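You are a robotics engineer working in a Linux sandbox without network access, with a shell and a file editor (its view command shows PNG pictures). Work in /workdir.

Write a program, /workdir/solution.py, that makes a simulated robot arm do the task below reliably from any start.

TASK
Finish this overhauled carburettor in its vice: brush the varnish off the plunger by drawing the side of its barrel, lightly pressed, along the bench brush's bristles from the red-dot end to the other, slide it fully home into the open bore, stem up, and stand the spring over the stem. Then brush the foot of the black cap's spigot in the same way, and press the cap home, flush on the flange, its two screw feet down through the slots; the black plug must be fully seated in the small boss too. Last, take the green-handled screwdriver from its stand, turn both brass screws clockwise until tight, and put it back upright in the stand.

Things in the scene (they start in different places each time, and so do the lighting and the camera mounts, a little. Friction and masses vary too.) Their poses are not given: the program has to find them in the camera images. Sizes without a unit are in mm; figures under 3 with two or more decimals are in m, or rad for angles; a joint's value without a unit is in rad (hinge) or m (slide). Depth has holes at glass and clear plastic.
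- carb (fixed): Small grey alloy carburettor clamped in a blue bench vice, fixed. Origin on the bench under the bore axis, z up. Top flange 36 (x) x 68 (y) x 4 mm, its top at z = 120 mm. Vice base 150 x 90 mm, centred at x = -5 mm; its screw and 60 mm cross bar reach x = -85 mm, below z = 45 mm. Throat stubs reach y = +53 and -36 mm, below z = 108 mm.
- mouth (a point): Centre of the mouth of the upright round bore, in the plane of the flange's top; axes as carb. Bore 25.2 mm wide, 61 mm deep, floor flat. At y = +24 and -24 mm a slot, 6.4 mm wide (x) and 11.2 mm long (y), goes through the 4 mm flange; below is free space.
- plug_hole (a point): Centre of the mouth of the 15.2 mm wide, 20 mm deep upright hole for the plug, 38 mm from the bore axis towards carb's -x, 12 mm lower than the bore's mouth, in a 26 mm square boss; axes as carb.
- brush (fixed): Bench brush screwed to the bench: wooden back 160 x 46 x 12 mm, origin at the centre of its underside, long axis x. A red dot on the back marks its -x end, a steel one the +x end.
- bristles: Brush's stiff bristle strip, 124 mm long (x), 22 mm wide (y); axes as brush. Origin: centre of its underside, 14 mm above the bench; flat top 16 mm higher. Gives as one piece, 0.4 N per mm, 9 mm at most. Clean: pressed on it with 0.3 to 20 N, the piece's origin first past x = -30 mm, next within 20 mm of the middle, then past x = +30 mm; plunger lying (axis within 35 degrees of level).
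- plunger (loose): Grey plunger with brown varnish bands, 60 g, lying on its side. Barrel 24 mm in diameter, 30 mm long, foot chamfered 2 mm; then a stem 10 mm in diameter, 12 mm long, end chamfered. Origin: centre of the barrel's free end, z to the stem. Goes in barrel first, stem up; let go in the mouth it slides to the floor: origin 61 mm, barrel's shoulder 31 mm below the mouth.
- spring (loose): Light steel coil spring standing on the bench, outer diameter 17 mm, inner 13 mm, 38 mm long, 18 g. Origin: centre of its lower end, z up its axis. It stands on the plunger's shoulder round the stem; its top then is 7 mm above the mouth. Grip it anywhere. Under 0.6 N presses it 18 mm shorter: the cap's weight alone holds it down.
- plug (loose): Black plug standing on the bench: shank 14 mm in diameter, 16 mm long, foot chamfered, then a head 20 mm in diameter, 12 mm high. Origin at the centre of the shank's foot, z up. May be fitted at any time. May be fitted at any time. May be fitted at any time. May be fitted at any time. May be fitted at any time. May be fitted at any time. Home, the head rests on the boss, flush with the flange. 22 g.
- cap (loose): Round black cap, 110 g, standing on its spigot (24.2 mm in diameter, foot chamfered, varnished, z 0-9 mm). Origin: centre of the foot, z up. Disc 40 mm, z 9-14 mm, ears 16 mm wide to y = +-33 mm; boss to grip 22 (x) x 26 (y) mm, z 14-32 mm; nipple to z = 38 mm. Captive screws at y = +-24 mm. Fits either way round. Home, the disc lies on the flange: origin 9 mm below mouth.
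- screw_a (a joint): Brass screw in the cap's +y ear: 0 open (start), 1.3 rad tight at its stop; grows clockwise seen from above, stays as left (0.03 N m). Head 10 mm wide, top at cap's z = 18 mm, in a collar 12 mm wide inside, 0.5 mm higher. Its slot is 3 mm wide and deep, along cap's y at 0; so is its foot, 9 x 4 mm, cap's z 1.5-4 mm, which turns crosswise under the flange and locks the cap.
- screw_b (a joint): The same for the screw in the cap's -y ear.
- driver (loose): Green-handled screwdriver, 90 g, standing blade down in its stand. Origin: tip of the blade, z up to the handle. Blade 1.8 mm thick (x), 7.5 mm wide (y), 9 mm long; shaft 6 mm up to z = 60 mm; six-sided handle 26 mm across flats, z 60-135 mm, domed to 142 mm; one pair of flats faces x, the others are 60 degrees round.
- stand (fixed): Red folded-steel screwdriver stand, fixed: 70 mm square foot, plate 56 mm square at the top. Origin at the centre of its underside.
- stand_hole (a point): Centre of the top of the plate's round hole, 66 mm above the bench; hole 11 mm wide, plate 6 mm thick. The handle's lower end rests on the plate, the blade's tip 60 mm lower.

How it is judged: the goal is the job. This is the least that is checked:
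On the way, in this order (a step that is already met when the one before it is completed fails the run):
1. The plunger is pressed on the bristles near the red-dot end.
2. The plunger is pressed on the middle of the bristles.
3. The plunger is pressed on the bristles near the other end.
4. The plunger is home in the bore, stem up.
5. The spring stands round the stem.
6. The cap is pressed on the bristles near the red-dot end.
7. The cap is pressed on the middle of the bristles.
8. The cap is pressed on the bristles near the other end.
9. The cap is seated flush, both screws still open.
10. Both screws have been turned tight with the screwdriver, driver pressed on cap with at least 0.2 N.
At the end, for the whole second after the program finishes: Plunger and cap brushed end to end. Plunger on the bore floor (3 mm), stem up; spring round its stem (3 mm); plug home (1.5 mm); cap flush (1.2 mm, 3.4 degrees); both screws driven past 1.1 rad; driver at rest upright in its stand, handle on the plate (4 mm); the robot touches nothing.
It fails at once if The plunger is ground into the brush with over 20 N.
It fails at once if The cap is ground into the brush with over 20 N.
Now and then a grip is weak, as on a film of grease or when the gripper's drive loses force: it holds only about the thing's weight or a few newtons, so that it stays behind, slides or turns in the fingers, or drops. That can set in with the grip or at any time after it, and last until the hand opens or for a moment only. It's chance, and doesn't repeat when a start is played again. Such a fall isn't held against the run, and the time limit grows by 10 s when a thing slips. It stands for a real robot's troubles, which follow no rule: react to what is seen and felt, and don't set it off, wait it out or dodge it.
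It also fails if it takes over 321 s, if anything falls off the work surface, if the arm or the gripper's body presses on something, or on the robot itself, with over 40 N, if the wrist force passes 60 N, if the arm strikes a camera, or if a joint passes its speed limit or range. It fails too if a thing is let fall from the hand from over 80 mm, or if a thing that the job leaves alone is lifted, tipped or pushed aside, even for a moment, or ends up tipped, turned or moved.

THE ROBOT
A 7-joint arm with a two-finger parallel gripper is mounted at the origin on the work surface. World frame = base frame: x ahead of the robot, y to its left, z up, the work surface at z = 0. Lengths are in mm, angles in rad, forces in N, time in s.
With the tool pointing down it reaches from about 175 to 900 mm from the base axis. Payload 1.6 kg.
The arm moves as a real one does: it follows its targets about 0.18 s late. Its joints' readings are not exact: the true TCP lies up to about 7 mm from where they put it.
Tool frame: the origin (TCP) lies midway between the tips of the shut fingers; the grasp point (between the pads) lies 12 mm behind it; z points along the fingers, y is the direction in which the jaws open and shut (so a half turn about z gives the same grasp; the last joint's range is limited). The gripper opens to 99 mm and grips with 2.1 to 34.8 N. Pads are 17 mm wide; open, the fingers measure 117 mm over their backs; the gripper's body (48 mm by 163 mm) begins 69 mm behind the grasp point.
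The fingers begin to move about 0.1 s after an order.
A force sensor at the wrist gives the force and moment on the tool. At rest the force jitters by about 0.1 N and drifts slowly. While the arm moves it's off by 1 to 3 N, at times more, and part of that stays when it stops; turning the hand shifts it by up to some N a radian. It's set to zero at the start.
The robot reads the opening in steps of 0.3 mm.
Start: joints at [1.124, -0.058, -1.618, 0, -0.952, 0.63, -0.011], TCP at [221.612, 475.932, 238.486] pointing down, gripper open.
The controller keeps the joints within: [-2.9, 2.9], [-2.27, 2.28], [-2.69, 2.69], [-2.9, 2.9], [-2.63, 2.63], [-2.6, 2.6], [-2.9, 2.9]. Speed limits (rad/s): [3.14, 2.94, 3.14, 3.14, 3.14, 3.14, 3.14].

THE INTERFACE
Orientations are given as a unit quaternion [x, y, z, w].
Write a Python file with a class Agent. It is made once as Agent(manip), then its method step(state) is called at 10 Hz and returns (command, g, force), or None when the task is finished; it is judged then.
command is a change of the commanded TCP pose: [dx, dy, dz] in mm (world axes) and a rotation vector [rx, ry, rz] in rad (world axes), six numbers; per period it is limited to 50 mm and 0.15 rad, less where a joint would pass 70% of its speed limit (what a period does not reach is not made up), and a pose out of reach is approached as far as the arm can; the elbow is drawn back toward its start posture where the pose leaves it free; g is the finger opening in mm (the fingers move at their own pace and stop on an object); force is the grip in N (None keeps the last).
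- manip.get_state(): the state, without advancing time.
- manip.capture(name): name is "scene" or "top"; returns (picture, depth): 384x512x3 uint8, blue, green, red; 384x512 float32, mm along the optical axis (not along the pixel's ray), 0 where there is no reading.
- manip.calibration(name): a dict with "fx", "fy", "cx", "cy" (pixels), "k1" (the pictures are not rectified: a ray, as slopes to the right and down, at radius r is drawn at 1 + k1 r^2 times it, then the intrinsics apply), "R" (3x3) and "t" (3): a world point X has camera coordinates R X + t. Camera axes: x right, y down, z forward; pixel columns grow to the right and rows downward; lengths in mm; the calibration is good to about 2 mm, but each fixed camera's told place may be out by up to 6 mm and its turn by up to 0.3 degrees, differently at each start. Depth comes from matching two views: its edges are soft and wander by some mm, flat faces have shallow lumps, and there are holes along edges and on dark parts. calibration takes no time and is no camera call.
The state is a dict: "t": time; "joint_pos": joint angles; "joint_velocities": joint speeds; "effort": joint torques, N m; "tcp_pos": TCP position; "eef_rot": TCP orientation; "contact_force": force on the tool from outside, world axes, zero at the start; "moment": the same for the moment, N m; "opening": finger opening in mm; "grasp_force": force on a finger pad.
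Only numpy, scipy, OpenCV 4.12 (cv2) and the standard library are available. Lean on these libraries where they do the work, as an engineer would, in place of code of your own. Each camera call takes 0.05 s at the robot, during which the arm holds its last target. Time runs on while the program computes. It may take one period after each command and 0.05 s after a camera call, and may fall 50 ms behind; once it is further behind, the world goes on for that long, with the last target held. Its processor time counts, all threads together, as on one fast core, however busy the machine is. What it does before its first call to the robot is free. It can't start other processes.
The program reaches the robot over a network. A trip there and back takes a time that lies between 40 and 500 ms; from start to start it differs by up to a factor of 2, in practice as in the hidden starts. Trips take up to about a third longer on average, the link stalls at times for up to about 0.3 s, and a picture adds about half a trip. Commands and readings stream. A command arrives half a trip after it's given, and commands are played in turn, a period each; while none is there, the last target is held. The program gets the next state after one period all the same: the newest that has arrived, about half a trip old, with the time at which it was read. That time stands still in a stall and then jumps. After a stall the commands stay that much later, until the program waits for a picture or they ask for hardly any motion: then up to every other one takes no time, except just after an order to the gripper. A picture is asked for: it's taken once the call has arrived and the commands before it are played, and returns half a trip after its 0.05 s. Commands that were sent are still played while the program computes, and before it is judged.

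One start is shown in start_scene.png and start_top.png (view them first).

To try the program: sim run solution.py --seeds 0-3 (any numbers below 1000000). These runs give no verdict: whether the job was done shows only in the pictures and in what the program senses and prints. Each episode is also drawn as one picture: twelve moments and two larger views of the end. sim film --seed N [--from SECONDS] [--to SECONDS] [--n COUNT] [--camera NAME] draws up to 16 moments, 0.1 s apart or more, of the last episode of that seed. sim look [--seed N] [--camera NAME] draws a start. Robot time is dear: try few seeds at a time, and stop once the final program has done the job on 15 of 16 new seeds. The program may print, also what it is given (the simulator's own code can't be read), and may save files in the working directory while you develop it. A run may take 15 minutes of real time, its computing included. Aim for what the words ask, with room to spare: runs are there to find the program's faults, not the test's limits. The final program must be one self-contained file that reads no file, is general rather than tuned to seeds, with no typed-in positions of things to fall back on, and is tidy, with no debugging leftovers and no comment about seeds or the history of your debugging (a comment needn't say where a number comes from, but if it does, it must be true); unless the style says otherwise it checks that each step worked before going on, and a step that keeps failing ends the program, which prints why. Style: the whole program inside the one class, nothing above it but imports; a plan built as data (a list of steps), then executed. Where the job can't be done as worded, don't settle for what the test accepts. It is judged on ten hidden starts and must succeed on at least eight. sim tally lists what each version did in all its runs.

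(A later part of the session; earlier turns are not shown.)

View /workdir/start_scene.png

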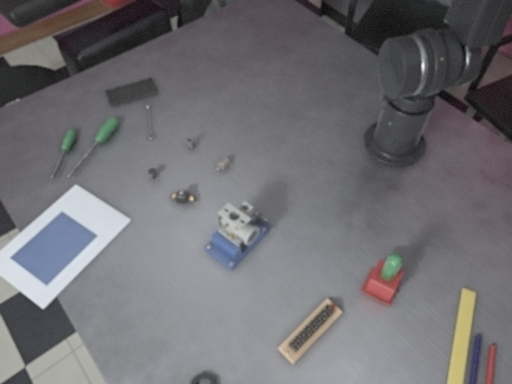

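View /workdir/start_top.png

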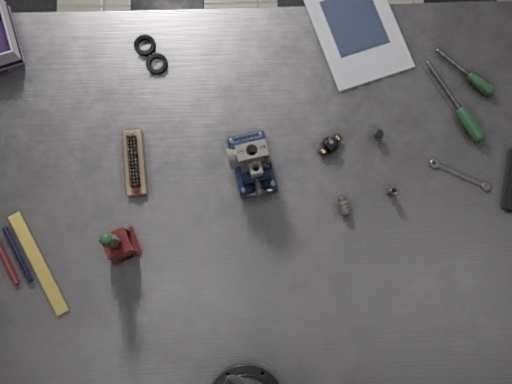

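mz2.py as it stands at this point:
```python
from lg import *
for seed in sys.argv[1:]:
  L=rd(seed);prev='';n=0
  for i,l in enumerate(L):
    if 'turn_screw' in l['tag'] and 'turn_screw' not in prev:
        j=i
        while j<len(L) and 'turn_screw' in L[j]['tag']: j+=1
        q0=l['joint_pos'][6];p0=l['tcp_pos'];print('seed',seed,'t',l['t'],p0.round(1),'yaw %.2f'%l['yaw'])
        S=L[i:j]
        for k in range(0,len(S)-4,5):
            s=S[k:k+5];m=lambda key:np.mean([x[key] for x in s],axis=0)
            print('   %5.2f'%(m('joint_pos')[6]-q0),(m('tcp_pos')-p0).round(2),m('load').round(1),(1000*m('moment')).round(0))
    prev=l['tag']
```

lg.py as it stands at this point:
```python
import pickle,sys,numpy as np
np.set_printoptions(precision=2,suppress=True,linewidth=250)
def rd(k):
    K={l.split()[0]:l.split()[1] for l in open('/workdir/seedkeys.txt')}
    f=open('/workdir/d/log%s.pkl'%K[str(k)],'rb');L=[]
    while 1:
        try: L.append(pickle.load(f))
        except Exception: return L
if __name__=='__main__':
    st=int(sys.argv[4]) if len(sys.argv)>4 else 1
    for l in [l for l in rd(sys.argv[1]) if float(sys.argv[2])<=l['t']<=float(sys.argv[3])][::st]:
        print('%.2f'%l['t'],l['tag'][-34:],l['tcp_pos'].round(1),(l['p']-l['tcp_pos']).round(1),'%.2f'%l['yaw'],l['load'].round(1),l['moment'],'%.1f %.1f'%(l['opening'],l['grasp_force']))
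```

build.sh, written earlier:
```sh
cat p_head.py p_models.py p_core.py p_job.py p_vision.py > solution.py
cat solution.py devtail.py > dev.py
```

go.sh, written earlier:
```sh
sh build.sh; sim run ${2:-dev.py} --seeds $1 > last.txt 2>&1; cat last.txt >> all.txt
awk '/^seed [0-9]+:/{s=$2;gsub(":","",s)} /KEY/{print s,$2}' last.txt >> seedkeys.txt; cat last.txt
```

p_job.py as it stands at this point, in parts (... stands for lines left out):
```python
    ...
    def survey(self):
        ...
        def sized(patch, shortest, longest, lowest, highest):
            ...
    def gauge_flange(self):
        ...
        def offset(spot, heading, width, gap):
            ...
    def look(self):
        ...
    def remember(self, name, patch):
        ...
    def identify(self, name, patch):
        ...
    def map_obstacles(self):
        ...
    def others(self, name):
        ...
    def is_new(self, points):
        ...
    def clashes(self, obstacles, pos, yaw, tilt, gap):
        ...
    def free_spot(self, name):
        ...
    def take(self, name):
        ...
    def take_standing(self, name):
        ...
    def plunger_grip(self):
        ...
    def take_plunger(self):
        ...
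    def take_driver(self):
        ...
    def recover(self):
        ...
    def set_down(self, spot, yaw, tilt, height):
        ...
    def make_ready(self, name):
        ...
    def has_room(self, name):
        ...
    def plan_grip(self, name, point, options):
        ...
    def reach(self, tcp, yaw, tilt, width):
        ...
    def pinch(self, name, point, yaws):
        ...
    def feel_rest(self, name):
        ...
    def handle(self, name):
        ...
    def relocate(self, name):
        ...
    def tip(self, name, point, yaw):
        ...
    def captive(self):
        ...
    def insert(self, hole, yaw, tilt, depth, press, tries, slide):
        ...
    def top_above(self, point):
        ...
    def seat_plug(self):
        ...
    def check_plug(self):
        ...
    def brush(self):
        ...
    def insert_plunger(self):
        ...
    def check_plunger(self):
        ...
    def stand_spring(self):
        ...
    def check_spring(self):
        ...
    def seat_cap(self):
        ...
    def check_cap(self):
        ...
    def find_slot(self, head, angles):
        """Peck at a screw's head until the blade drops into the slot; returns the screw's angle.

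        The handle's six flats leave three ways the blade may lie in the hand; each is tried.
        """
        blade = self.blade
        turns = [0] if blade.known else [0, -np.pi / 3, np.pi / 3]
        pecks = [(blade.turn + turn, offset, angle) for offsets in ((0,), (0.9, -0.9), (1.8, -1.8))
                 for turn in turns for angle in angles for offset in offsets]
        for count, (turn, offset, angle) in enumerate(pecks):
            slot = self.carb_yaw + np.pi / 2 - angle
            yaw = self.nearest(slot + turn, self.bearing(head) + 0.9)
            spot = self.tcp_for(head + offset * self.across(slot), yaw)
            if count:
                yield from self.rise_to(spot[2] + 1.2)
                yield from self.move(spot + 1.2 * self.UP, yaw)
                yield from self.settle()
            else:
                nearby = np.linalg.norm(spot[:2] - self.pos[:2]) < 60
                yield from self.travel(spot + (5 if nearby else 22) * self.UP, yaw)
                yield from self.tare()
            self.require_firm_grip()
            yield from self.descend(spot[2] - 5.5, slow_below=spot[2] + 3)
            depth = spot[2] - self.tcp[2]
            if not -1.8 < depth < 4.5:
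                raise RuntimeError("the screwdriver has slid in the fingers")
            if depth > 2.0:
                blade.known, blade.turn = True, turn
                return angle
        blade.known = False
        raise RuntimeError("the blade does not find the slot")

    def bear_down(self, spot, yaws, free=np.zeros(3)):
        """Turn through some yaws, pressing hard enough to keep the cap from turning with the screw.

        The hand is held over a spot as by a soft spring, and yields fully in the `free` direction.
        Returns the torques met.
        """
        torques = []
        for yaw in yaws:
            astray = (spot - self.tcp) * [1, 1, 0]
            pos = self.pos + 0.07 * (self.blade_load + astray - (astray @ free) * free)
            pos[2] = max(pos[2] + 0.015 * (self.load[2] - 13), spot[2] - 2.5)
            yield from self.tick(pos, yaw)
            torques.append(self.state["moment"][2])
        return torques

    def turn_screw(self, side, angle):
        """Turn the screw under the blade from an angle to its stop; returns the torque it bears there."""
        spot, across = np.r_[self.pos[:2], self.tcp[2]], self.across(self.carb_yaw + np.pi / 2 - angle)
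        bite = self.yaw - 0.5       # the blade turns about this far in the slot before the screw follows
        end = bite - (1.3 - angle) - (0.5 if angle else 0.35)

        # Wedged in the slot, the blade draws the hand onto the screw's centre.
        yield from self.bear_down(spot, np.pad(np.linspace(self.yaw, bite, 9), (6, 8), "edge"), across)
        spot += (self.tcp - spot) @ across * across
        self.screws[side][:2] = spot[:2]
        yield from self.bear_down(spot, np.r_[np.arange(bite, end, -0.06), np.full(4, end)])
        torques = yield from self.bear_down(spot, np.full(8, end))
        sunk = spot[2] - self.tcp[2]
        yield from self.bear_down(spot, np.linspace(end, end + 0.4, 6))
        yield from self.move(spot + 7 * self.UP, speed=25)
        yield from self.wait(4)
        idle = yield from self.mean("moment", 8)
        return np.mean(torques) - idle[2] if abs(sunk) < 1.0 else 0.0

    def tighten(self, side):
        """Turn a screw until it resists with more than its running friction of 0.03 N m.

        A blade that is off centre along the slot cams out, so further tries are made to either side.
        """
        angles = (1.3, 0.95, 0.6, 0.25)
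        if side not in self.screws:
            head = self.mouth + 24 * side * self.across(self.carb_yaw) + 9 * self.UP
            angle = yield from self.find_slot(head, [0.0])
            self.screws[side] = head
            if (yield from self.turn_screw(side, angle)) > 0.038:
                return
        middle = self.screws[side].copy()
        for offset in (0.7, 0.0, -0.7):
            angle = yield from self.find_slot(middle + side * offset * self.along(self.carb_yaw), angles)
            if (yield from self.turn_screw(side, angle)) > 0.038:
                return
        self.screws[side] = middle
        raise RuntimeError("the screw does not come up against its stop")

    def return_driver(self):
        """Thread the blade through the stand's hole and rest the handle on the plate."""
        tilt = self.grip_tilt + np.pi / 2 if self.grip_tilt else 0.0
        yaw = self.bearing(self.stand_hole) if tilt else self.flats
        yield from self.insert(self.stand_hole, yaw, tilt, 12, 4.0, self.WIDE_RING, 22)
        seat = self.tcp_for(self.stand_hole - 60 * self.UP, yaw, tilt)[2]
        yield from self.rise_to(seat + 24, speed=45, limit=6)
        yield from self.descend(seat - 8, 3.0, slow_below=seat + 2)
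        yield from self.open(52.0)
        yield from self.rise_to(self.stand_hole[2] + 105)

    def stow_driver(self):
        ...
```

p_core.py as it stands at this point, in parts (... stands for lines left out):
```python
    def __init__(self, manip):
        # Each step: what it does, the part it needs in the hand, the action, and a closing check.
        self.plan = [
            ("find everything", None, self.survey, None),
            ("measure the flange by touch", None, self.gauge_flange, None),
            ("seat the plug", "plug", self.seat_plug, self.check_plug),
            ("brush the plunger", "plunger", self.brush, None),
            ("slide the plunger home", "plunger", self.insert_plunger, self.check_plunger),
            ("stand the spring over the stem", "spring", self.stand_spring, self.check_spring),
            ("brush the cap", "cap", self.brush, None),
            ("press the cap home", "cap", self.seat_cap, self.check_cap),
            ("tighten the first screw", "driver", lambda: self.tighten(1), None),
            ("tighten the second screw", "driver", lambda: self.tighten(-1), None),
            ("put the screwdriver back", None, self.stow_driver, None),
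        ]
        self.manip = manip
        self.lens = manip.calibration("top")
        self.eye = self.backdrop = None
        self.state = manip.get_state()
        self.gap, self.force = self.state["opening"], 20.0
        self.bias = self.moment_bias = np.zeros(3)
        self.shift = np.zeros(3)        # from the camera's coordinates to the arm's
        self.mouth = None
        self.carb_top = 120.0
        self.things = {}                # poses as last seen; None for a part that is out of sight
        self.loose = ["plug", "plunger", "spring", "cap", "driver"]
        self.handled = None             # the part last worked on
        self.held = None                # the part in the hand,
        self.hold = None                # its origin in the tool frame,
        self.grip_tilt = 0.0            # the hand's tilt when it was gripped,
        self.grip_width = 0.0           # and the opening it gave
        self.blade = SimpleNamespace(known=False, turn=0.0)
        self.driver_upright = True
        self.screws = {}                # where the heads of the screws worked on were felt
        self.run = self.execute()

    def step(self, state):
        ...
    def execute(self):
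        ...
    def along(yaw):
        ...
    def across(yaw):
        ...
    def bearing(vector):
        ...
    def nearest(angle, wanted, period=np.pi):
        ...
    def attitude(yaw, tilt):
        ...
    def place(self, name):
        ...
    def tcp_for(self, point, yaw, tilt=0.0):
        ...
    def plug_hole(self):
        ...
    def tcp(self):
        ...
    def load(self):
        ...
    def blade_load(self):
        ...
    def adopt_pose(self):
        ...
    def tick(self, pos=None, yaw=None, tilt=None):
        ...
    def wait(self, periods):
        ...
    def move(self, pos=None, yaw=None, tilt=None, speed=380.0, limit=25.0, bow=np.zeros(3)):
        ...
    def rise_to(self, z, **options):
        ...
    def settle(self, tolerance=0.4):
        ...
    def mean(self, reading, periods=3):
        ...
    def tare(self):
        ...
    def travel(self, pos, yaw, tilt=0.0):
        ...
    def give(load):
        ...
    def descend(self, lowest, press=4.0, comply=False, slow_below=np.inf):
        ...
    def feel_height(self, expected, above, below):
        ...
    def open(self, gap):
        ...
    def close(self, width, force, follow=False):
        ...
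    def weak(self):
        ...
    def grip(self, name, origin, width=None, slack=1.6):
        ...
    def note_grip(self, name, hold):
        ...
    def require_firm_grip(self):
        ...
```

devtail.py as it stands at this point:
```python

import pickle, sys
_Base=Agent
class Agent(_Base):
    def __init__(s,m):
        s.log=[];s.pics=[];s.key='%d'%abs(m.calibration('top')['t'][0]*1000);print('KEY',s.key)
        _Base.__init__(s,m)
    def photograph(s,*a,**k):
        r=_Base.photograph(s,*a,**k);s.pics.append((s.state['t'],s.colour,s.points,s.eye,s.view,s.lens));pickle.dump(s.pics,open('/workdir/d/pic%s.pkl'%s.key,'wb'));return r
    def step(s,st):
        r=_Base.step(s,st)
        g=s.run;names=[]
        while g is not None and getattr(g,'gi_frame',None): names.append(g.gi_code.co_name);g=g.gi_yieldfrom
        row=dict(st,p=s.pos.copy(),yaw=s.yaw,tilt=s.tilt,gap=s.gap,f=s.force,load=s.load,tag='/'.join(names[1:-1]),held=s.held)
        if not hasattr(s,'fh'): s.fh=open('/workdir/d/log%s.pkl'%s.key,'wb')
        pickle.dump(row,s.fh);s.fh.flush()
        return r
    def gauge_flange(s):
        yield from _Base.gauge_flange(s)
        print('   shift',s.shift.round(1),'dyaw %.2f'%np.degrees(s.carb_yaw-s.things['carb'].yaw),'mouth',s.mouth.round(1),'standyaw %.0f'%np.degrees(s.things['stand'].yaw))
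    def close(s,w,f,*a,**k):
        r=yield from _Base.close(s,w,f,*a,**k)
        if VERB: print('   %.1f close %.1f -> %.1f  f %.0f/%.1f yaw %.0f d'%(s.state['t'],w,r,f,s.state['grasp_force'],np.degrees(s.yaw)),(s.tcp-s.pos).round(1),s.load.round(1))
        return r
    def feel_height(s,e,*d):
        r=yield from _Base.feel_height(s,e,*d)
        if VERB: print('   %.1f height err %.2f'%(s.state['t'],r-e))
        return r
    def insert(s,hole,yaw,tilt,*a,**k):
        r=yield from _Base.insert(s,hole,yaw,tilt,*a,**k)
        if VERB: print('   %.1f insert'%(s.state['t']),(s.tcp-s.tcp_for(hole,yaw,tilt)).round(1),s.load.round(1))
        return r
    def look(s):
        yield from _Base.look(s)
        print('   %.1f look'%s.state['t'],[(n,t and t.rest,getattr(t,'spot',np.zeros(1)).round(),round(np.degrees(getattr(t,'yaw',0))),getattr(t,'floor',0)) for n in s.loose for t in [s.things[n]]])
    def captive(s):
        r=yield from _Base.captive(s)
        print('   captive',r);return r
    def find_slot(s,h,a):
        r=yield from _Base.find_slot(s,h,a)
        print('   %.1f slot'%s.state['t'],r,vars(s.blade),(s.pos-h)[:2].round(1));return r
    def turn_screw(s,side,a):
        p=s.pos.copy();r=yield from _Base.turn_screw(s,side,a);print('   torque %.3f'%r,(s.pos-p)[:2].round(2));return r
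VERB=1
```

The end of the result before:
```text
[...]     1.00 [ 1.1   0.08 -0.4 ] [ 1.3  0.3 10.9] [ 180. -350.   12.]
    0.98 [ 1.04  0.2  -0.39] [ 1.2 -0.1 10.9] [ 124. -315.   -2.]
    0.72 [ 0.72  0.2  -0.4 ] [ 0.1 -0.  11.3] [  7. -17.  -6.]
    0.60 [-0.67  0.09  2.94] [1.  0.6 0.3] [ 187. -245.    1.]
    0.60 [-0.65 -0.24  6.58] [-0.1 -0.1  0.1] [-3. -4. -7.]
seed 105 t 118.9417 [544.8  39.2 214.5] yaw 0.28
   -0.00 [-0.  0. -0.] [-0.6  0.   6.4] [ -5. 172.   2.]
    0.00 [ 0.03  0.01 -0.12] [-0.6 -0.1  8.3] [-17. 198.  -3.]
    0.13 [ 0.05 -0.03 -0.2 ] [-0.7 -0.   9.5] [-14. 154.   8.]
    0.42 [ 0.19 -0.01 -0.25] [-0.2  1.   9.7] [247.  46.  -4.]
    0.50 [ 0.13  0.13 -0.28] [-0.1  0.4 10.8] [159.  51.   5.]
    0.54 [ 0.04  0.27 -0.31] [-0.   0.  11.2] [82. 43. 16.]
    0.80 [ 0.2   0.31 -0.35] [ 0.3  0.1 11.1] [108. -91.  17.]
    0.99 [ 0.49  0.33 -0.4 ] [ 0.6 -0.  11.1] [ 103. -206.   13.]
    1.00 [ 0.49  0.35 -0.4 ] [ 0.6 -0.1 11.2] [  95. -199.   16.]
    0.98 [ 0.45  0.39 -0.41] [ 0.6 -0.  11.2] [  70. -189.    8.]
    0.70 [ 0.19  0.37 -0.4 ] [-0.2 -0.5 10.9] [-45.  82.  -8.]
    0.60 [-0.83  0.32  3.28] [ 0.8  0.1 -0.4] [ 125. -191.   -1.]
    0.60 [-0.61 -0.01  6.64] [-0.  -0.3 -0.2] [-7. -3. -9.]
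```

```bash
cd /workdir && cat > exptail.py <<'E'

_B2=Agent
class Agent(_B2):
    TRIES=1
    def __init__(s,m):
        _B2.__init__(s,m)
        p=s.plan
        s.plan[:]=[p[0],p[1],p[7],p[8],p[9],('scan','driver',s.scan,None)]
    def scan(s):
        for side in (-1,1):
            head=s.screws[side]
            out=[]
            for k,angle in enumerate((2.0,1.85,1.7,1.55,0.7,0.85,1.0,1.15)):
                slot=s.carb_yaw+np.pi/2-angle
                yaw=s.nearest(slot+s.blade.turn,s.bearing(head)+0.5)
                spot=s.tcp_for(head,yaw)
                if k==0: yield from s.travel(spot+5*s.UP,yaw)
                yield from s.move(spot+1.2*s.UP,yaw)
                yield from s.tare()
                yield from s.descend(spot[2]-5.5,slow_below=spot[2]+3)
                out.append((angle,round(spot[2]-s.tcp[2],2),round(s.load[2],1),round(1000*s.state['moment'][2])))
                yield from s.rise_to(spot[2]+1.2)
            print('scan',side,[tuple(map(float,o)) for o in out])
E
cat dev.py exptail.py > exp.py; sh go.sh 106 exp.py | grep -v close
```

```text
seed 106: ran (177.4 s, 0.19 s of it while the program computed)
  peaks (forces smoothed over 0.04 s; joint_speed as a share of its limit): {'wrist_N': 20.24, 'joint_speed': 0.56}
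  printed:
    KEY 56206
      0.6 s  done: find everything
       7.7 height err 3.40
       shift [3.6 7.7 3.4] dyaw -0.03 mouth [566.8 -27.5 123.4] standyaw 63
     20.2 s  done: measure the flange by touch
       40.9 insert [ 0.4 -0.1 -9. ] [-1.9 -0.2  9.3]
       46.1 height err -0.21
     46.1 s  done: press the cap home
       75.9 slot 0.0 {'known': True, 'turn': 1.0471975511965976} [0. 0.]
       torque -0.006 [ 0.1 -0. ]
       95.7 slot 0.95 {'known': True, 'turn': 1.0471975511965976} [ 0. -0.]
       torque 0.064 [-0.16  0.24]
    103.1 s  done: tighten the first screw
       111.1 slot 0.0 {'known': True, 'turn': 1.0471975511965976} [-0.9  0. ]
       torque 0.063 [-0.4   0.01]
    119.8 s  done: tighten the second screw
    scan -1 [(2.0, 0.89, 7.1, 4.0), (1.85, 2.91, 7.1, 18.0), (1.7, 2.97, 7.3, 12.0), (1.55, 2.98, 7.1, -12.0), (0.7, 0.56, 6.9, 7.0), (0.85, 0.96, 7.3, 7.0), (1.0, 2.97, 8.2, -7.0), (1.15, 2.93, 6.7, 0.0)]
    scan 1 [(2.0, 0.66, 6.6, -9.0), (1.85, 0.67, 6.2, -2.0), (1.7, 0.99, 6.7, 3.0), (1.55, 2.91, 5.8, 4.0), (0.7, 0.57, 6.2, 16.0), (0.85, 2.91, 6.5, -5.0), (1.0, 2.96, 7.1, 4.0), (1.15, 3.01, 7.5, 17.0)]
    176.0 s  done: scan
seed 106 drawn, picture: /workdir/pics/film_51_106.png
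1 run
```

```bash
cd /workdir && grep -v scan last.txt | sed -n 14,36p; python3 mz2.py 106; python3 lg.py 106 66 76 3;  python3 lg.py 106 84 96 4
```

```text
       40.9 insert [ 0.4 -0.1 -9. ] [-1.9 -0.2  9.3]
       46.1 height err -0.21
     46.1 s  done: press the cap home
       51.9 close 28.0 -> 26.1  f 8/8.0 yaw -27 d [-0.1  0.  -0.1] [-0.1  0.1  0.6]
       55.8 close 28.0 -> 28.8  f 34/34.0 yaw 63 d [-0.2 -0.  -0.1] [ 0.1  0.1 -0.4]
       58.3 close 28.0 -> 28.0  f 34/34.0 yaw 79 d [-0.2 -0.  -0.1] [-0.1  0.1  0.1]
       60.8 close 28.0 -> 26.4  f 34/34.0 yaw 89 d [-0.2 -0.  -0.1] [ 0.1 -0.1  0. ]
       75.9 slot 0.0 {'known': True, 'turn': 1.0471975511965976} [0. 0.]
       torque -0.006 [ 0.1 -0. ]
       95.7 slot 0.95 {'known': True, 'turn': 1.0471975511965976} [ 0. -0.]
       torque 0.064 [-0.16  0.24]
    103.1 s  done: tighten the first screw
       111.1 slot 0.0 {'known': True, 'turn': 1.0471975511965976} [-0.9  0. ]
       torque 0.063 [-0.4   0.01]
    119.8 s  done: tighten the second screw
seed 106 drawn, picture: /workdir/pics/film_51_106.png
1 run
seed 106 t 75.8917 [567.4  -3.6 214.4] yaw -0.55
    0.00 [ 0.01 -0.01 -0.  ] [-0.8 -0.5  6.9] [-122.  279.   -1.]
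    0.00 [ 0.02 -0.08 -0.1 ] [-0.8 -0.5  8.5] [-82. 283.  -3.]
    0.13 [ 0.16 -0.15 -0.15] [-0.5 -0.4  9.3] [  6. 185.   3.]
    0.42 [ 0.14 -0.11 -0.19] [-0.4 -0.4 10.2] [ -2. 184.  11.]
    0.50 [ 0.07 -0.1  -0.21] [-0.5 -0.6 10.8] [-12. 166.  13.]
    0.54 [ 0.04 -0.1  -0.23] [-0.2 -0.5 11.1] [-31. 150.  24.]
    0.80 [-0.08 -0.1  -0.28] [-0.3 -0.6 11.8] [-52. 179.  30.]
    1.10 [-0.35 -0.2  -0.38] [-1.  -1.1 12. ] [-197.  320.   29.]
    1.40 [-0.54 -0.36 -0.45] [-1.  -1.3 11.9] [-263.  293.   33.]
    1.70 [-0.71 -0.61 -0.54] [-1.5 -1.9 12.2] [-392.  364.   17.]
    1.99 [-0.87 -1.16 -0.61] [-1.3 -2.9 11.8] [-655.  346.    4.]
    2.14 [-0.86 -1.59 -0.69] [-0.9 -2.1 11.2] [-435.  226.  -15.]
    2.15 [-0.87 -1.65 -0.69] [-0.8 -1.8 11.2] [-353.  226.   -7.]
    2.09 [-0.82 -1.64 -0.69] [-0.7 -1.8 10.9] [-400.  176.  -25.]
    1.81 [-0.43 -1.78 -0.55] [ 0.7 -3.6  6.1] [-868. -203.  -24.]
    1.75 [-0.77 -0.14  4.39] [ 0.1 -1.6 -0.7] [-305.  -60.   -5.]
    1.75 [-0.2   0.47  6.74] [-0.2 -0.4  0.1] [-14.   1.  -5.]
seed 106 t 95.6917 [568.3  -3.6 214.3] yaw 1.65
   -0.00 [ 0.   -0.    0.01] [-1.2  0.3  9.5] [ 54. 344.  17.]
    0.00 [-0.08  0.    0.02] [-0.9  0.2  9.2] [ 44. 265.  19.]
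    0.17 [-0.19  0.07 -0.02] [-0.7  0.1  9.9] [ 49. 219.  36.]
    0.44 [-0.28  0.14 -0.04] [-0.5  0.4 10.6] [ 49. 200.  37.]
    0.50 [-0.33  0.18 -0.06] [-0.6  0.3 10.9] [ 10. 165.  35.]
    0.56 [-0.39  0.21 -0.08] [-0.2  0.3 11.5] [  0. 144.  32.]
    0.84 [-0.45  0.21 -0.11] [-0.3  0.4 11.8] [ 14. 130.  36.]
    1.14 [-0.4   0.24 -0.13] [ 0.1  1.  11.7] [139.  88.  59.]
    1.34 [-0.23  0.4  -0.14] [ 0.3  0.7 12. ] [163.  17.  74.]
    1.35 [-0.22  0.48 -0.15] [ 0.2  0.3 12.2] [57. 19. 67.]
    1.33 [-0.23  0.49 -0.16] [ 0.1  0.2 12.3] [37. 22. 63.]
    1.08 [-0.18  0.46 -0.19] [ 0.6 -0.2 11.8] [-135.  -18.   31.]
    0.95 [-0.95  0.46  2.75] [0.7 0.3 0.1] [-51. -99.  21.]
    0.95 [-0.51  0.37  6.62] [0.3 0.4 0. ] [ 12. -13.   4.]
seed 106 t 111.0917 [565.4 -51.6 214.5] yaw -0.55
   -0.00 [ 0.02 -0.01 -0.03] [-1.1 -0.3  7.2] [-105.  332.    4.]
    0.00 [ 0.07 -0.13 -0.17] [-1.2 -0.1  9.4] [-65. 342.   1.]
    0.15 [ 0.05 -0.16 -0.22] [-1.   0.   9.8] [ 21. 262.   0.]
    0.43 [-0.25 -0.12 -0.26] [-1.1  0.1 10.9] [ 61. 349.  17.]
    0.50 [-0.39 -0.11 -0.27] [-0.9  0.1 11.2] [ 82. 259.  19.]
    0.55 [-0.52 -0.09 -0.28] [-0.7  0.2 11.5] [ 63. 197.  32.]
    0.82 [-0.67 -0.07 -0.3 ] [-0.8  0.2 11.9] [117. 207.  35.]
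    1.12 [-0.85 -0.04 -0.31] [-0.9  0.7 12. ] [235. 234.  35.]
    1.42 [-0.96  0.12 -0.32] [-0.8  0.8 12.4] [313. 232.  38.]
    1.72 [-0.92  0.44 -0.32] [-1.   0.5 12.2] [232. 167.  37.]
    2.01 [-0.8   0.62 -0.32] [-0.3  0.3 12.4] [158.  71.  46.]
    2.14 [-0.66  0.64 -0.31] [-0.3 -0.1 12.1] [105.   7.  61.]
    2.15 [-0.62  0.64 -0.31] [-0.3 -0.  12. ] [107.  16.  66.]
    2.07 [-0.62  0.64 -0.31] [-0.4  0.3 12.1] [165.  60.  42.]
    1.79 [-0.83  0.66 -0.08] [-0.2  0.3  7.5] [174.  45.  17.]
    1.75 [-0.93  0.24  5.07] [-0.2 -0.5 -0.3] [-7. -1.  8.]
    1.75 [-0.63  0.02  6.7 ] [-0.3 -0.4 -0.2] [-13.   4.   5.]
66.09 ighten/find_slot/find_slot/descend [567.2  -3.6 231.7] [ 0.2  0.  -3.3] 1.55 [-0.1 -0.  -0.2] [-0.   -0.01 -0.01] 26.4 34.0
66.39 ighten/find_slot/find_slot/descend [567.2  -3.6 229.1] [ 0.2  0.1 -3.3] 1.55 [-0.1  0.2  0. ] [ 0.01  0.01 -0.  ] 26.4 34.0
66.68 ighten/find_slot/find_slot/descend [567.2  -3.5 226.6] [ 0.2  0.  -3.4] 1.55 [0.2 0.1 0. ] [ 0.01 -0.01  0.01] 26.4 34.0
66.98 ighten/find_slot/find_slot/descend [567.2  -3.5 224.1] [ 0.2 -0.  -3.4] 1.55 [-0.3  0.1  0.1] [0.01 0.   0.01] 26.4 34.0
67.29 ighten/find_slot/find_slot/descend [567.2  -3.5 221.5] [ 0.2 -0.  -1.6] 1.55 [-0.1  0.2 -0.3] [0.   0.   0.01] 26.4 34.0
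67.58 ighten/find_slot/find_slot/descend [567.2  -3.5 220.1] [ 0.2  0.  -1.7] 1.55 [-0.2  0.3 -0.1] [ 0.01  0.   -0.  ] 26.4 34.0
67.89 ighten/find_slot/find_slot/descend [567.2  -3.5 218.8] [ 0.2  0.  -1.9] 1.55 [-0.1  0.  -0.1] [ 0.01 -0.01  0.01] 26.4 34.0
68.19 ighten/find_slot/find_slot/descend [567.3  -3.5 217.5] [ 0.1  0.  -0.7] 1.55 [-0.5  0.   2.2] [ 0.03  0.09 -0.  ] 26.4 34.0
68.49 ighten/find_slot/find_slot/descend [567.4  -3.5 217.1] [-0.   0.  -0.7] 1.55 [-1.2  0.3  6.3] [ 0.05  0.28 -0.  ] 26.4 34.0
68.79 n/find_slot/find_slot/rise_to/move [567.4  -3.5 217.1] [-0.   0.   1.5] 1.55 [-1.3  0.3  6.2] [0.05 0.29 0.01] 26.4 34.0
69.09 tighten/find_slot/find_slot/move [567.4  -3.5 217.2] [-0.   0.   1.4] 1.38 [-1.2 -0.   4.2] [0.05 0.27 0.01] 26.4 34.0
69.39 tighten/find_slot/find_slot/move [567.3  -3.5 217.7] [0.  0.  0.9] 1.02 [-0.5 -0.2  0.3] [ 0.01 -0.   -0.  ] 26.4 34.0
69.69 tighten/find_slot/find_slot/move [567.3  -3.5 217.7] [ 0.1 -0.   0.9] 0.66 [0.  0.4 0.4] [ 0.01 -0.01  0.01] 26.4 34.0
69.99 tighten/find_slot/find_slot/move [567.3  -3.5 217.7] [0.1 0.  0.9] 0.50 [-0.1 -0.1  0.5] [ 0.01 -0.01 -0.  ] 26.4 34.0
70.29 tighten/find_slot/find_slot/settle [567.3  -3.6 217.7] [0.1 0.  0.9] 0.50 [ 0.2 -0.2  0.1] [-0.   -0.02  0.  ] 26.4 34.0
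70.59 tighten/find_slot/find_slot/settle [567.2  -3.5 218.1] [0.2 0.  0.5] 0.50 [ 0.3 -0.   0.1] [ 0.   -0.02 -0.01] 26.4 34.0
70.89 ighten/find_slot/find_slot/descend [567.2  -3.5 218.3] [ 0.2  0.  -1.2] 0.50 [0.4 0.1 0.2] [ 0.01 -0.01 -0.  ] 26.4 34.0
71.19 ighten/find_slot/find_slot/descend [567.2  -3.5 218.1] [ 0.1  0.  -2. ] 0.50 [ 0.4 -0.1  0.2] [ 0.01 -0.02  0.01] 26.4 34.0
71.49 ighten/find_slot/find_slot/descend [567.4  -3.5 217.2] [-0.   0.  -0.7] 0.50 [-0.4  0.2  5.5] [0.05 0.15 0.03] 26.4 34.0
71.78 ighten/find_slot/find_slot/descend [567.4  -3.5 217.1] [-0.1 -0.  -0.7] 0.50 [-0.4  0.2  6.6] [ 0.04  0.14 -0.01] 26.4 34.0
72.09 tighten/find_slot/find_slot/move [567.5  -3.5 217.1] [-0.1 -0.   1.5] 0.48 [-0.3  0.2  6.7] [0.05 0.15 0.01] 26.4 34.0
72.39 tighten/find_slot/find_slot/move [567.3  -3.5 217.4] [ 0.  -0.   1.2] 0.23 [ 0.2 -0.   3.1] [0.02 0.07 0.01] 26.4 34.0
72.69 tighten/find_slot/find_slot/move [567.2  -3.5 217.6] [ 0.2 -0.   1. ] -0.15 [-0.  -0.1  2.3] [-0.   -0.02 -0.  ] 26.4 34.0
72.99 tighten/find_slot/find_slot/move [567.2  -3.6 217.6] [0.2 0.  1. ] -0.47 [0.  0.5 0.9] [ 0.   -0.   -0.01] 26.4 34.0
73.29 tighten/find_slot/find_slot/settle [567.1  -3.6 217.6] [0.3 0.1 1. ] -0.55 [ 0.5 -0.2  1.4] [-0.01  0.01 -0.01] 26.4 34.0
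73.59 tighten/find_slot/find_slot/settle [567.   -3.6 217.5] [0.4 0.  1.1] -0.55 [ 0.6 -0.5  0.3] [-0.01 -0.   -0.01] 26.4 34.0
73.88 tighten/find_slot/find_slot/settle [567.1  -3.6 218. ] [0.3 0.  0.6] -0.55 [ 0.4 -0.2  0.2] [-0.01 -0.02  0.01] 26.4 34.0
74.19 ighten/find_slot/find_slot/descend [567.2  -3.5 218.3] [ 0.2  0.  -0.2] -0.55 [ 0.3 -0.3  0.1] [-0.   -0.02  0.01] 26.4 34.0
74.48 ighten/find_slot/find_slot/descend [567.2  -3.5 218.5] [ 0.2  0.  -1.9] -0.55 [ 0.4 -0.3  0.1] [ 0.01 -0.01  0.  ] 26.4 34.0
74.79 ighten/find_slot/find_slot/descend [567.   -3.5 217.6] [ 0.4  0.  -1.9] -0.55 [ 0.5 -0.3 -0. ] [-0.   -0.02  0.  ] 26.4 34.0
75.09 ighten/find_slot/find_slot/descend [567.2  -3.5 216.2] [ 0.2  0.  -2. ] -0.55 [ 0.3 -0.3 -0.1] [ 0.01 -0.02  0.  ] 26.4 34.0
75.39 ighten/find_slot/find_slot/descend [567.2  -3.5 214.7] [ 0.2  0.  -0.7] -0.55 [ 0.2 -0.3  2.3] [-0.04  0.02 -0.  ] 26.4 34.0
75.69 ighten/find_slot/find_slot/descend [567.4  -3.6 214.4] [-0.   0.  -0.7] -0.55 [-0.8 -0.7  7.1] [-0.12  0.28  0.02] 26.4 34.0
75.99 en/turn_screw/turn_screw/bear_down [567.4  -3.6 214.4] [-0.2 -0.  -0.8] -0.55 [-1.  -0.6  6.9] [-0.12  0.28 -0.  ] 26.4 34.0
84.08 tighten/turn_screw/turn_screw/mean [567.2  -3.1 221.2] [ 0.3 -0.4  0.2] -2.30 [-0.3 -0.4  0.2] [-0.01  0.   -0.  ] 26.4 34.0
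84.49 tighten/turn_screw/turn_screw/mean [567.3  -3.3 221.3] [ 0.2 -0.2  0.1] -2.30 [-0.  -0.4  0. ] [-0.01  0.   -0.01] 26.4 34.0
84.89 slot/find_slot/travel/rise_to/move [567.1  -3.3 222.3] [ 0.4 -0.2 33.2] -2.30 [ 0.  -0.5 -0.2] [-0.01 -0.01 -0.  ] 26.4 34.0
85.29 en/find_slot/find_slot/travel/move [568.2  -3.5 254.8] [-0.7  0.   4.6] -2.24 [ 0.4 -0.7  0.5] [-0.01 -0.01  0.02] 26.4 34.0
85.68 en/find_slot/find_slot/travel/move [567.1  -3.6 259.2] [0.4 0.1 0.2] -2.00 [-0.1 -0.7  0. ] [-0.01 -0.   -0.  ] 26.4 34.0
86.08 en/find_slot/find_slot/travel/move [567.1  -3.6 259.2] [0.5 0.1 0.2] -1.63 [-0.  -0.6 -0. ] [-0.01 -0.01  0.  ] 26.4 34.0
86.49 en/find_slot/find_slot/travel/move [567.2  -3.6 259.2] [0.5 0.1 0.2] -1.16 [ 0.3 -0.7 -0.2] [-0.    0.   -0.01] 26.4 34.0
86.89 en/find_slot/find_slot/travel/move [567.2  -3.6 259.2] [0.6 0.1 0.2] -0.63 [ 0.4 -0.7 -0.4] [ 0.   -0.01 -0.  ] 26.4 34.0
87.29 en/find_slot/find_slot/travel/move [567.2  -3.6 259.2] [0.7 0.1 0.2] -0.10 [0.5 0.1 0.1] [ 0. -0. -0.] 26.4 34.0
87.69 en/find_slot/find_slot/travel/move [567.3  -3.7 259.2] [0.7 0.1 0.2] 0.40 [ 0.5  0.2 -0.1] [ 0.01 -0.01 -0.  ] 26.4 34.0
88.09 en/find_slot/find_slot/travel/move [567.3  -3.8 259.2] [0.8 0.3 0.2] 0.83 [0.2 0.3 0. ] [-0. -0.  0.] 26.4 34.0
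88.49 en/find_slot/find_slot/travel/move [567.3  -3.9 259.1] [0.8 0.3 0.3] 1.14 [ 0.1 -0.3  0.3] [ 0.01 -0.02  0.01] 26.4 34.0
88.89 en/find_slot/find_slot/travel/move [567.4  -3.9 259.1] [0.8 0.3 0.3] 1.29 [ 0.3 -0.1  0.3] [ 0.01 -0.    0.  ] 26.4 34.0
89.27 en/find_slot/find_slot/travel/move [567.4  -3.9 259.1] [  0.8   0.4 -23.7] 1.30 [-0.3 -0.1 -0.3] [0.01 0.   0.  ] 26.4 34.0
89.69 en/find_slot/find_slot/tare/settle [568.   -3.8 241.3] [  0.2   0.3 -18.9] 1.30 [-0.3  0.2  0. ] [ 0.01 -0.    0.  ] 26.4 34.0
90.08 tighten/find_slot/find_slot/tare [568.1  -3.6 222.6] [ 0.1  0.  -0.2] 1.30 [-0.  -0.1  0.4] [-0.   -0.01 -0.01] 26.4 34.0
90.49 ighten/find_slot/find_slot/descend [568.1  -3.6 222.3] [ 0.1  0.  -2.5] 1.30 [-0.1  0.   0. ] [ 0.02  0.   -0.  ] 26.4 34.0
90.89 ighten/find_slot/find_slot/descend [568.   -3.6 220.2] [ 0.2  0.  -1.7] 1.30 [0.  0.3 0. ] [ 0.02  0.01 -0.  ] 26.4 34.0
91.29 ighten/find_slot/find_slot/descend [568.   -3.6 218.2] [ 0.2  0.  -1.7] 1.30 [0.2 0.3 0. ] [ 0.01 -0.02 -0.  ] 26.4 34.0
91.69 ighten/find_slot/find_slot/descend [568.2  -3.6 217.1] [-0.   0.  -0.7] 1.30 [-0.8  0.6  5.7] [0.1  0.23 0.02] 26.4 34.0
92.09 ighten/find_slot/find_slot/descend [568.2  -3.6 216.9] [-0.1  0.  -0.7] 1.30 [-0.9  0.5  6.6] [ 0.12  0.26 -0.  ] 26.4 34.0
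92.49 tighten/find_slot/find_slot/move [568.3  -3.6 216.9] [-0.1  0.   1.7] 1.47 [-1.   0.6  6.8] [ 0.12  0.26 -0.  ] 26.4 34.0
92.89 tighten/find_slot/find_slot/settle [568.3  -3.6 217.4] [-0.1  0.   1.1] 1.65 [0.3 0.2 2.2] [-0.   -0.01  0.01] 26.4 34.0
93.29 tighten/find_slot/find_slot/settle [567.9  -3.6 217.6] [0.2 0.  1. ] 1.65 [-0.1  0.2  0.6] [ 0.01 -0.02  0.  ] 26.4 34.0
93.69 ighten/find_slot/find_slot/descend [568.   -3.6 218.4] [ 0.2  0.  -0.3] 1.65 [-0.1  0.2  0. ] [-0.   -0.01  0.  ] 26.4 34.0
94.09 ighten/find_slot/find_slot/descend [568.   -3.6 218.4] [ 0.1  0.  -2. ] 1.65 [-0.1  0.1  0.2] [0.02 0.01 0.  ] 26.4 34.0
94.49 ighten/find_slot/find_slot/descend [568.1  -3.6 216.8] [ 0.1  0.  -0.8] 1.65 [0.2 0.  0.8] [ 0.01 -0.04  0.02] 26.4 34.0
94.89 ighten/find_slot/find_slot/descend [568.1  -3.6 215.7] [ 0.1  0.  -1.7] 1.65 [0.3 0.  1. ] [-0.   -0.06  0.02] 26.4 34.0
95.28 ighten/find_slot/find_slot/descend [568.2  -3.6 214.5] [-0.   0.  -0.7] 1.65 [-0.6  0.2  7.1] [0.02 0.21 0.02] 26.4 34.0
95.69 en/turn_screw/turn_screw/bear_down [568.3  -3.6 214.3] [-0.2  0.  -0.7] 1.65 [-1.2  0.2  9.6] [0.05 0.34 0.01] 26.4 34.0
```

```bash
cd /workdir && python3 - <<'E'
s=open('p_job.py').read()
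a=s.index('    def bear_down('); b=s.index('    def return_driver(self):')
s=s[:a]+'''    def bear_down(self, spot, yaws):
        """Turn through some yaws, held over a spot as by a soft spring; returns the torques met.

        The blade presses hard enough to keep the cap from turning with the screw.
        """
        torques = []
        for yaw in yaws:
            pos = self.pos + 0.07 * (self.blade_load + (spot - self.tcp) * [1, 1, 0])
            pos[2] = max(pos[2] + 0.015 * (self.load[2] - 13), spot[2] - 2.5)
            yield from self.tick(pos, yaw)
            torques.append(self.state["moment"][2])
        return torques

    def turn_screw(self, side, angle):
        """Turn the screw under the blade from an angle to its stop; returns the torque it bears there."""
        floor, across = self.tcp[2], self.across(self.carb_yaw + np.pi / 2 - angle)
        bite = self.yaw - 0.45      # the blade turns about this far in the slot before the screw follows
        end = bite - (1.3 - angle) - (0.5 if angle else 0.4)

        # Lifted off the slot's floor and wedged between its walls, blade and screw centre each other.
        yield from self.rise_to(floor + 1.2)
        for yaw in np.pad(np.linspace(self.yaw, bite, 8), (4, 7), "edge"):
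            yield from self.tick(self.pos + 0.07 * (self.blade_load @ across) * across, yaw)
        spot = np.r_[self.tcp[:2], floor]
        self.screws[side][:2] = spot[:2]

        yield from self.rise_to(floor - 0.5)
        yield from self.bear_down(spot, np.pad(np.linspace(bite, end, int((bite - end) / 0.06)), 4, "edge"))
        torques = yield from self.bear_down(spot, np.full(8, end))
        sunk = floor - self.tcp[2]
        yield from self.bear_down(spot, np.pad(np.linspace(end, end + 0.65, 8), (0, 3), "edge"))
        yield from self.move(spot + 7 * self.UP, speed=25)
        yield from self.wait(4)
        idle = yield from self.mean("moment", 8)
        return np.mean(torques) - idle[2] if abs(sunk) < 1.0 else 0.0

    def tighten(self, side):
        """Turn a screw until it resists with more than its running friction of 0.03 N m.

        A blade that is off centre along the slot cams out, so further tries are made to either side.
        """
        head = self.screws.get(side, self.mouth + 24 * side * self.across(self.carb_yaw) + 9 * self.UP)
        for offset in (0.0, 0.7, -0.7, 1.4):
            angles = (1.3, 0.6, 0.0) if side in self.screws else (0.0,)
            angle = yield from self.find_slot(head + side * offset * self.along(self.carb_yaw), angles)
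            self.screws.setdefault(side, head)
            if (yield from self.turn_screw(angle)) > 0.038:
                return
        raise RuntimeError("the screw does not come up against its stop")

'''+s[b:]
s=s.replace("def turn_screw(self, side, angle):","def turn_screw(self, angle):").replace("        self.screws[side][:2] = spot[:2]\n","")
s=s.replace('''        head = self.screws.get(side, self.mouth + 24 * side * self.across(self.carb_yaw) + 9 * self.UP)
''','''        head = self.mouth + 24 * side * self.across(self.carb_yaw) + 9 * self.UP
''').replace("if side in self.screws else","if side in self.turned else").replace("self.screws.setdefault(side, head)","self.turned.add(side)")
s=s.replace('''                yield from self.rise_to(spot[2] + 1.2)
                yield from self.move(spot + 1.2 * self.UP, yaw)
''','''                yield from self.rise_to(spot[2] + 2.5)
                yield from self.wait(2)
                yield from self.move(spot + 2 * self.UP, yaw)
''')
open('p_job.py','w').write(s)
s=open('p_core.py').read()
s=s.replace("        self.screws = {}                # where the heads of the screws worked on were felt\n","        self.turned = set()             # the screws that have been worked on\n")
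open('p_core.py','w').write(s)
s=open('devtail.py').read()
s=s.replace("turn_screw(s,side,a)","turn_screw(s,a)")
open('devtail.py','w').write(s)
E
cat > exptail.py <<'E'

_B2=Agent
class Agent(_B2):
    TRIES=1
    def __init__(s,m):
        _B2.__init__(s,m)
        p=s.plan
        s.plan[:]=[p[0],p[1],p[7],p[8],p[9],p[8],p[9]]
E
sh build.sh;cat dev.py exptail.py > exp.py; sh go.sh 105-106 exp.py | grep -v close; python3 mz2.py 106
```

```text
seed 105: ran (154.9 s, 0.2 s of it while the program computed)
  peaks (forces smoothed over 0.04 s; joint_speed as a share of its limit): {'wrist_N': 11.61, 'joint_speed': 0.54}
  printed:
    KEY 32931
      0.6 s  done: find everything
       7.2 height err 3.38
       shift [-1.7  1.1  3.4] dyaw 0.40 mouth [543.8  63.2 123.4] standyaw 14
     19.3 s  done: measure the flange by touch
       37.8 insert [ 0.5  0.  -8.8] [-1.3 -0.3  8.8]
       42.7 height err -0.16
     42.7 s  done: press the cap home
       67.9 slot 0.0 {'known': True, 'turn': 0.0} [ 0. -0.]
       torque 0.049 [-0.31 -0.09]
     77.3 s  done: tighten the first screw
       85.1 slot 0.0 {'known': True, 'turn': 0.0} [-0.9 -0. ]
       torque 0.043 [-0.48 -0.12]
     94.5 s  done: tighten the second screw
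       98.9 slot 1.3 {'known': True, 'turn': 0.0} [0. 0.]
       torque 0.061 [-0.25  0.07]
    106.3 s  done: tighten the first screw
       110.6 slot 1.3 {'known': True, 'turn': 0.0} [0. 0.]
       torque 0.018 [-0.11 -0.03]
       122.5 slot 1.3 {'known': True, 'turn': 0.0} [0. 0.]
       torque 0.001 [-0.22  0.07]
       134.4 slot 1.3 {'known': True, 'turn': 0.0} [0. 0.]
       torque 0.006 [-0.13  0.05]
       146.1 slot 1.3 {'known': True, 'turn': 0.0} [0. 0.]
       torque 0.057 [-0.16 -0.01]
    153.5 s  done: tighten the second screw
seed 106: ran (146.47 s, 0.21 s of it while the program computed)
  peaks (forces smoothed over 0.04 s; joint_speed as a share of its limit): {'wrist_N': 20.23, 'joint_speed': 0.56}
  printed:
    KEY 56206
      0.6 s  done: find everything
       7.7 height err 3.37
       shift [3.6 7.7 3.4] dyaw -0.01 mouth [566.8 -27.5 123.4] standyaw 63
     20.0 s  done: measure the flange by touch
       41.0 insert [ 0.3 -0.1 -9. ] [-1.6 -0.2  8.7]
       46.2 height err -0.17
     46.2 s  done: press the cap home
       75.5 slot 0.0 {'known': True, 'turn': 1.0471975511965976} [0. 0.]
       torque 0.063 [-0.37 -0.04]
     84.9 s  done: tighten the first screw
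       90.5 slot 0.0 {'known': True, 'turn': 1.0471975511965976} [0. 0.]
       torque 0.070 [-0.54 -0.1 ]
     99.9 s  done: tighten the second screw
       115.8 slot 0.0 {'known': True, 'turn': 1.0471975511965976} [0. 0.]
       torque 0.068 [-0.44 -0.04]
    125.2 s  done: tighten the first screw
       136.5 slot 0.6 {'known': True, 'turn': 1.0471975511965976} [ 0. -0.]
       torque 0.062 [-0.76  0.21]
    145.1 s  done: tighten the second screw
seed 105 drawn, picture: /workdir/pics/film_53_105.png
seed 106 drawn, picture: /workdir/pics/film_53_106.png
2 run
seed 106 t 75.5083 [567.5  -3.6 214.4] yaw -0.55
   -0.00 [-0.01 -0.    0.09] [-0.5 -0.5  6.2] [-116.  271.   -5.]
    0.01 [-0.42  0.02  0.48] [ 0.7 -0.3  0.6] [  0. -35.  -4.]
    0.21 [-0.66  0.02  0.76] [ 0.6 -0.6  0.1] [-24. -49.   3.]
    0.43 [-0.59  0.04  0.84] [ 0.7 -0.6 -0.3] [-41. -59.   8.]
    0.45 [-0.42 -0.01  0.95] [ 0.6 -0.7 -0. ] [-68. -30.   6.]
    0.46 [-0.16 -0.06  0.08] [-0.5 -1.   6.6] [-112.  281.   -2.]
    0.66 [-0.15 -0.24 -0.18] [-0.7 -0.7 10.2] [-163.  387.   23.]
    0.97 [-0.31 -0.49 -0.29] [-0.6 -1.7 10.5] [-346.  254.   35.]
    1.28 [-0.23 -0.81 -0.35] [-0.  -2.2 10.5] [-480.  117.   27.]
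    1.60 [ 0.03 -1.38 -0.43] [ 0.3 -3.   9.8] [-705.  -76.    6.]
    1.91 [ 0.16 -1.96 -0.7 ] [-0.1 -3.2  9.8] [-768.   -6.   32.]
    2.13 [-0.02 -2.25 -0.69] [ 0.  -3.3  9.7] [-747.   -0.   65.]
    2.15 [-0.17 -2.34 -0.68] [ 0.2 -2.9  9.6] [-649.  -30.   72.]
    2.14 [-0.24 -2.34 -0.67] [ 0.3 -2.8  9.5] [-635.  -50.   61.]
    1.84 [-0.28 -2.3  -0.72] [ 0.3 -1.7  9.2] [-385.  -69.    3.]
    1.52 [-0.11 -2.26 -0.73] [ 1.1 -1.7  8.5] [-350. -255.   -8.]
    1.50 [-1.13 -1.22  2.35] [ 1.1 -2.2  0.1] [-461. -266.   -3.]
    1.50 [-1.    0.59  6.49] [ 0.1 -0.5 -0. ] [-13.  -4.   3.]
seed 106 t 90.5083 [566.4 -51.7 214.4] yaw -0.55
    0.00 [-0.02  0.01  0.09] [-1.1 -0.4  5. ] [-103.  246.  -10.]
    0.01 [-0.47  0.06  0.52] [-0.1 -0.1  0.2] [ -7. -15.   3.]
    0.24 [-0.56  0.08  0.85] [ 0.1 -0.3 -0.1] [-19. -30.  -4.]
    0.44 [-0.65  0.08  0.89] [-0.3 -0.1 -0.2] [-19.  30.  -2.]
    0.45 [-0.62  0.08  0.88] [-0.4 -0.2  0.2] [-66.  79.   3.]
    0.46 [-0.5  -0.02 -0.01] [-1.6 -0.3  7. ] [-93. 371.   7.]
    0.68 [-0.58 -0.13 -0.22] [-1.5 -0.5  9.7] [-146.  419.   23.]
    0.99 [-0.71 -0.37 -0.32] [-1.4 -1.2  9.9] [-295.  305.   33.]
    1.31 [-0.63 -0.66 -0.37] [-1.  -1.7 10. ] [-412.  186.   28.]
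    1.59 [-0.3  -1.14 -0.47] [-0.5 -2.5  9.6] [-688.   24.    7.]
    1.89 [-0.13 -1.81 -0.7 ] [-0.5 -3.2  8.9] [-839.   39.   34.]
    2.13 [-0.37 -2.17 -0.7 ] [-0.8 -3.2  9. ] [-795.   86.   65.]
    2.15 [-0.58 -2.3  -0.69] [-0.6 -2.6  8.9] [-670.   45.   65.]
    2.14 [-0.68 -2.31 -0.68] [-0.5 -2.6  8.9] [-653.   15.   64.]
    1.87 [-0.76 -2.24 -0.72] [-0.3 -1.6  8.4] [-373.   -0.    9.]
    1.53 [-0.53 -2.2  -0.72] [ 0.7 -1.6  8.1] [-412. -269.  -12.]
    1.50 [-1.09 -1.47  2.06] [ 1.3 -3.   0.2] [-712. -416.   -8.]
    1.50 [-1.05 -0.08  6.61] [ 0.5 -3.2 -0.3] [-810. -206.   -4.]
seed 106 t 115.8 [567.5  -3.6 214.4] yaw -0.55
   -0.00 [-0.   -0.    0.05] [-0.3 -0.6  5.9] [-118.  239.    3.]
   -0.00 [-0.27  0.01  0.39] [ 0.6 -0.3  1.1] [-2. -0. -1.]
    0.12 [-0.58  0.01  0.97] [ 0.8 -0.3 -0. ] [ -8. -34.  -1.]
    0.39 [-0.57  0.01  1.  ] [ 0.6 -0.5 -0.1] [-36. -63.   9.]
    0.45 [-0.45  0.01  0.91] [ 0.6 -0.6  0.4] [-70.  -7.  10.]
    0.46 [-0.18 -0.07 -0.02] [-0.6 -0.9  7.1] [-112.  289.    9.]
    0.68 [-0.22 -0.24 -0.25] [-0.8 -1.  10.3] [-144.  350.   16.]
    1.00 [-0.33 -0.45 -0.34] [-0.5 -1.3 10.3] [-278.  223.   33.]
    1.31 [-0.27 -0.74 -0.39] [-0.2 -2.2 10.2] [-440.  116.   25.]
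    1.62 [-0.14 -1.27 -0.47] [ 0.  -2.7 10.2] [-666.   29.   10.]
    1.90 [ 0.08 -1.97 -0.72] [ 0.6 -3.4  9.6] [-823.  -33.   32.]
    2.12 [-0.13 -2.25 -0.73] [-0.2 -3.1  9.8] [-738.   34.   68.]
    2.15 [-0.3  -2.35 -0.71] [-0.  -2.7  9.7] [-638.    4.   65.]
    2.13 [-0.37 -2.35 -0.7 ] [ 0.1 -2.8  9.7] [-631.  -27.   53.]
    1.81 [-0.37 -2.33 -0.76] [ 0.5 -2.2  9.1] [-445.  -84.    1.]
    1.51 [-0.14 -2.31 -0.75] [ 1.1 -2.1  8.1] [-434. -308.  -14.]
    1.50 [-1.27 -1.35  2.02] [ 0.9 -2.5  0.2] [-493. -248.    4.]
    1.50 [-1.03  0.71  6.46] [ 0.  -0.8 -0.1] [-21.  -0.  -0.]
seed 106 t 136.5 [566.2 -51.6 214.5] yaw 2.00
   -0.00 [-0.03  0.01  0.04] [-1.3 -0.5  5.2] [-22. 304.  42.]
    0.01 [-0.45  0.06  0.4 ] [-0.6 -0.4 -0.5] [-13. 112.  39.]
    0.23 [-0.64  0.08  0.8 ] [-0.9 -0.  -1. ] [ 30. 166.  45.]
    0.44 [-0.72  0.12  0.99] [-0.6 -0.1 -1. ] [ 47. 176.  36.]
    0.45 [-0.7   0.41  0.89] [-0.8 -0.3 -0.3] [-16. 221.  35.]
    0.45 [-0.66  0.47 -0.01] [-1.9 -0.1  7.2] [ 61. 542.  39.]
    0.64 [-0.86  0.53 -0.09] [-2.1  0.4  8.9] [128. 553.  40.]
    0.92 [-1.11  0.65 -0.14] [-1.6  0.5  9.6] [189. 489.  37.]
    1.25 [-1.29  0.81 -0.18] [-1.1  0.8 10.1] [268. 414.  35.]
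    1.55 [-1.19  0.95 -0.21] [-0.8  0.8 10.4] [252. 280.  56.]
    1.65 [-1.16  1.02 -0.21] [-0.5  0.7 10.3] [238. 202.  64.]
    1.65 [-1.19  1.03 -0.21] [-0.4  0.5 10.3] [210. 184.  63.]
    1.48 [-1.2   1.03 -0.23] [-0.6  0.4 10.2] [175. 166.  37.]
    1.09 [-1.04  1.   -0.26] [-0.1  0.1  9.7] [82. 93.  4.]
    1.00 [-1.31  1.03  0.77] [ 0.  -0.2  3.5] [-5.  4.  7.]
    1.00 [-0.83  0.71  6.37] [ 0.1 -0.1 -0.4] [ 4. -3.  5.]
    1.00 [-0.86  0.33  6.88] [-0.1 -0.2 -0.3] [ 2. -7.  2.]
```

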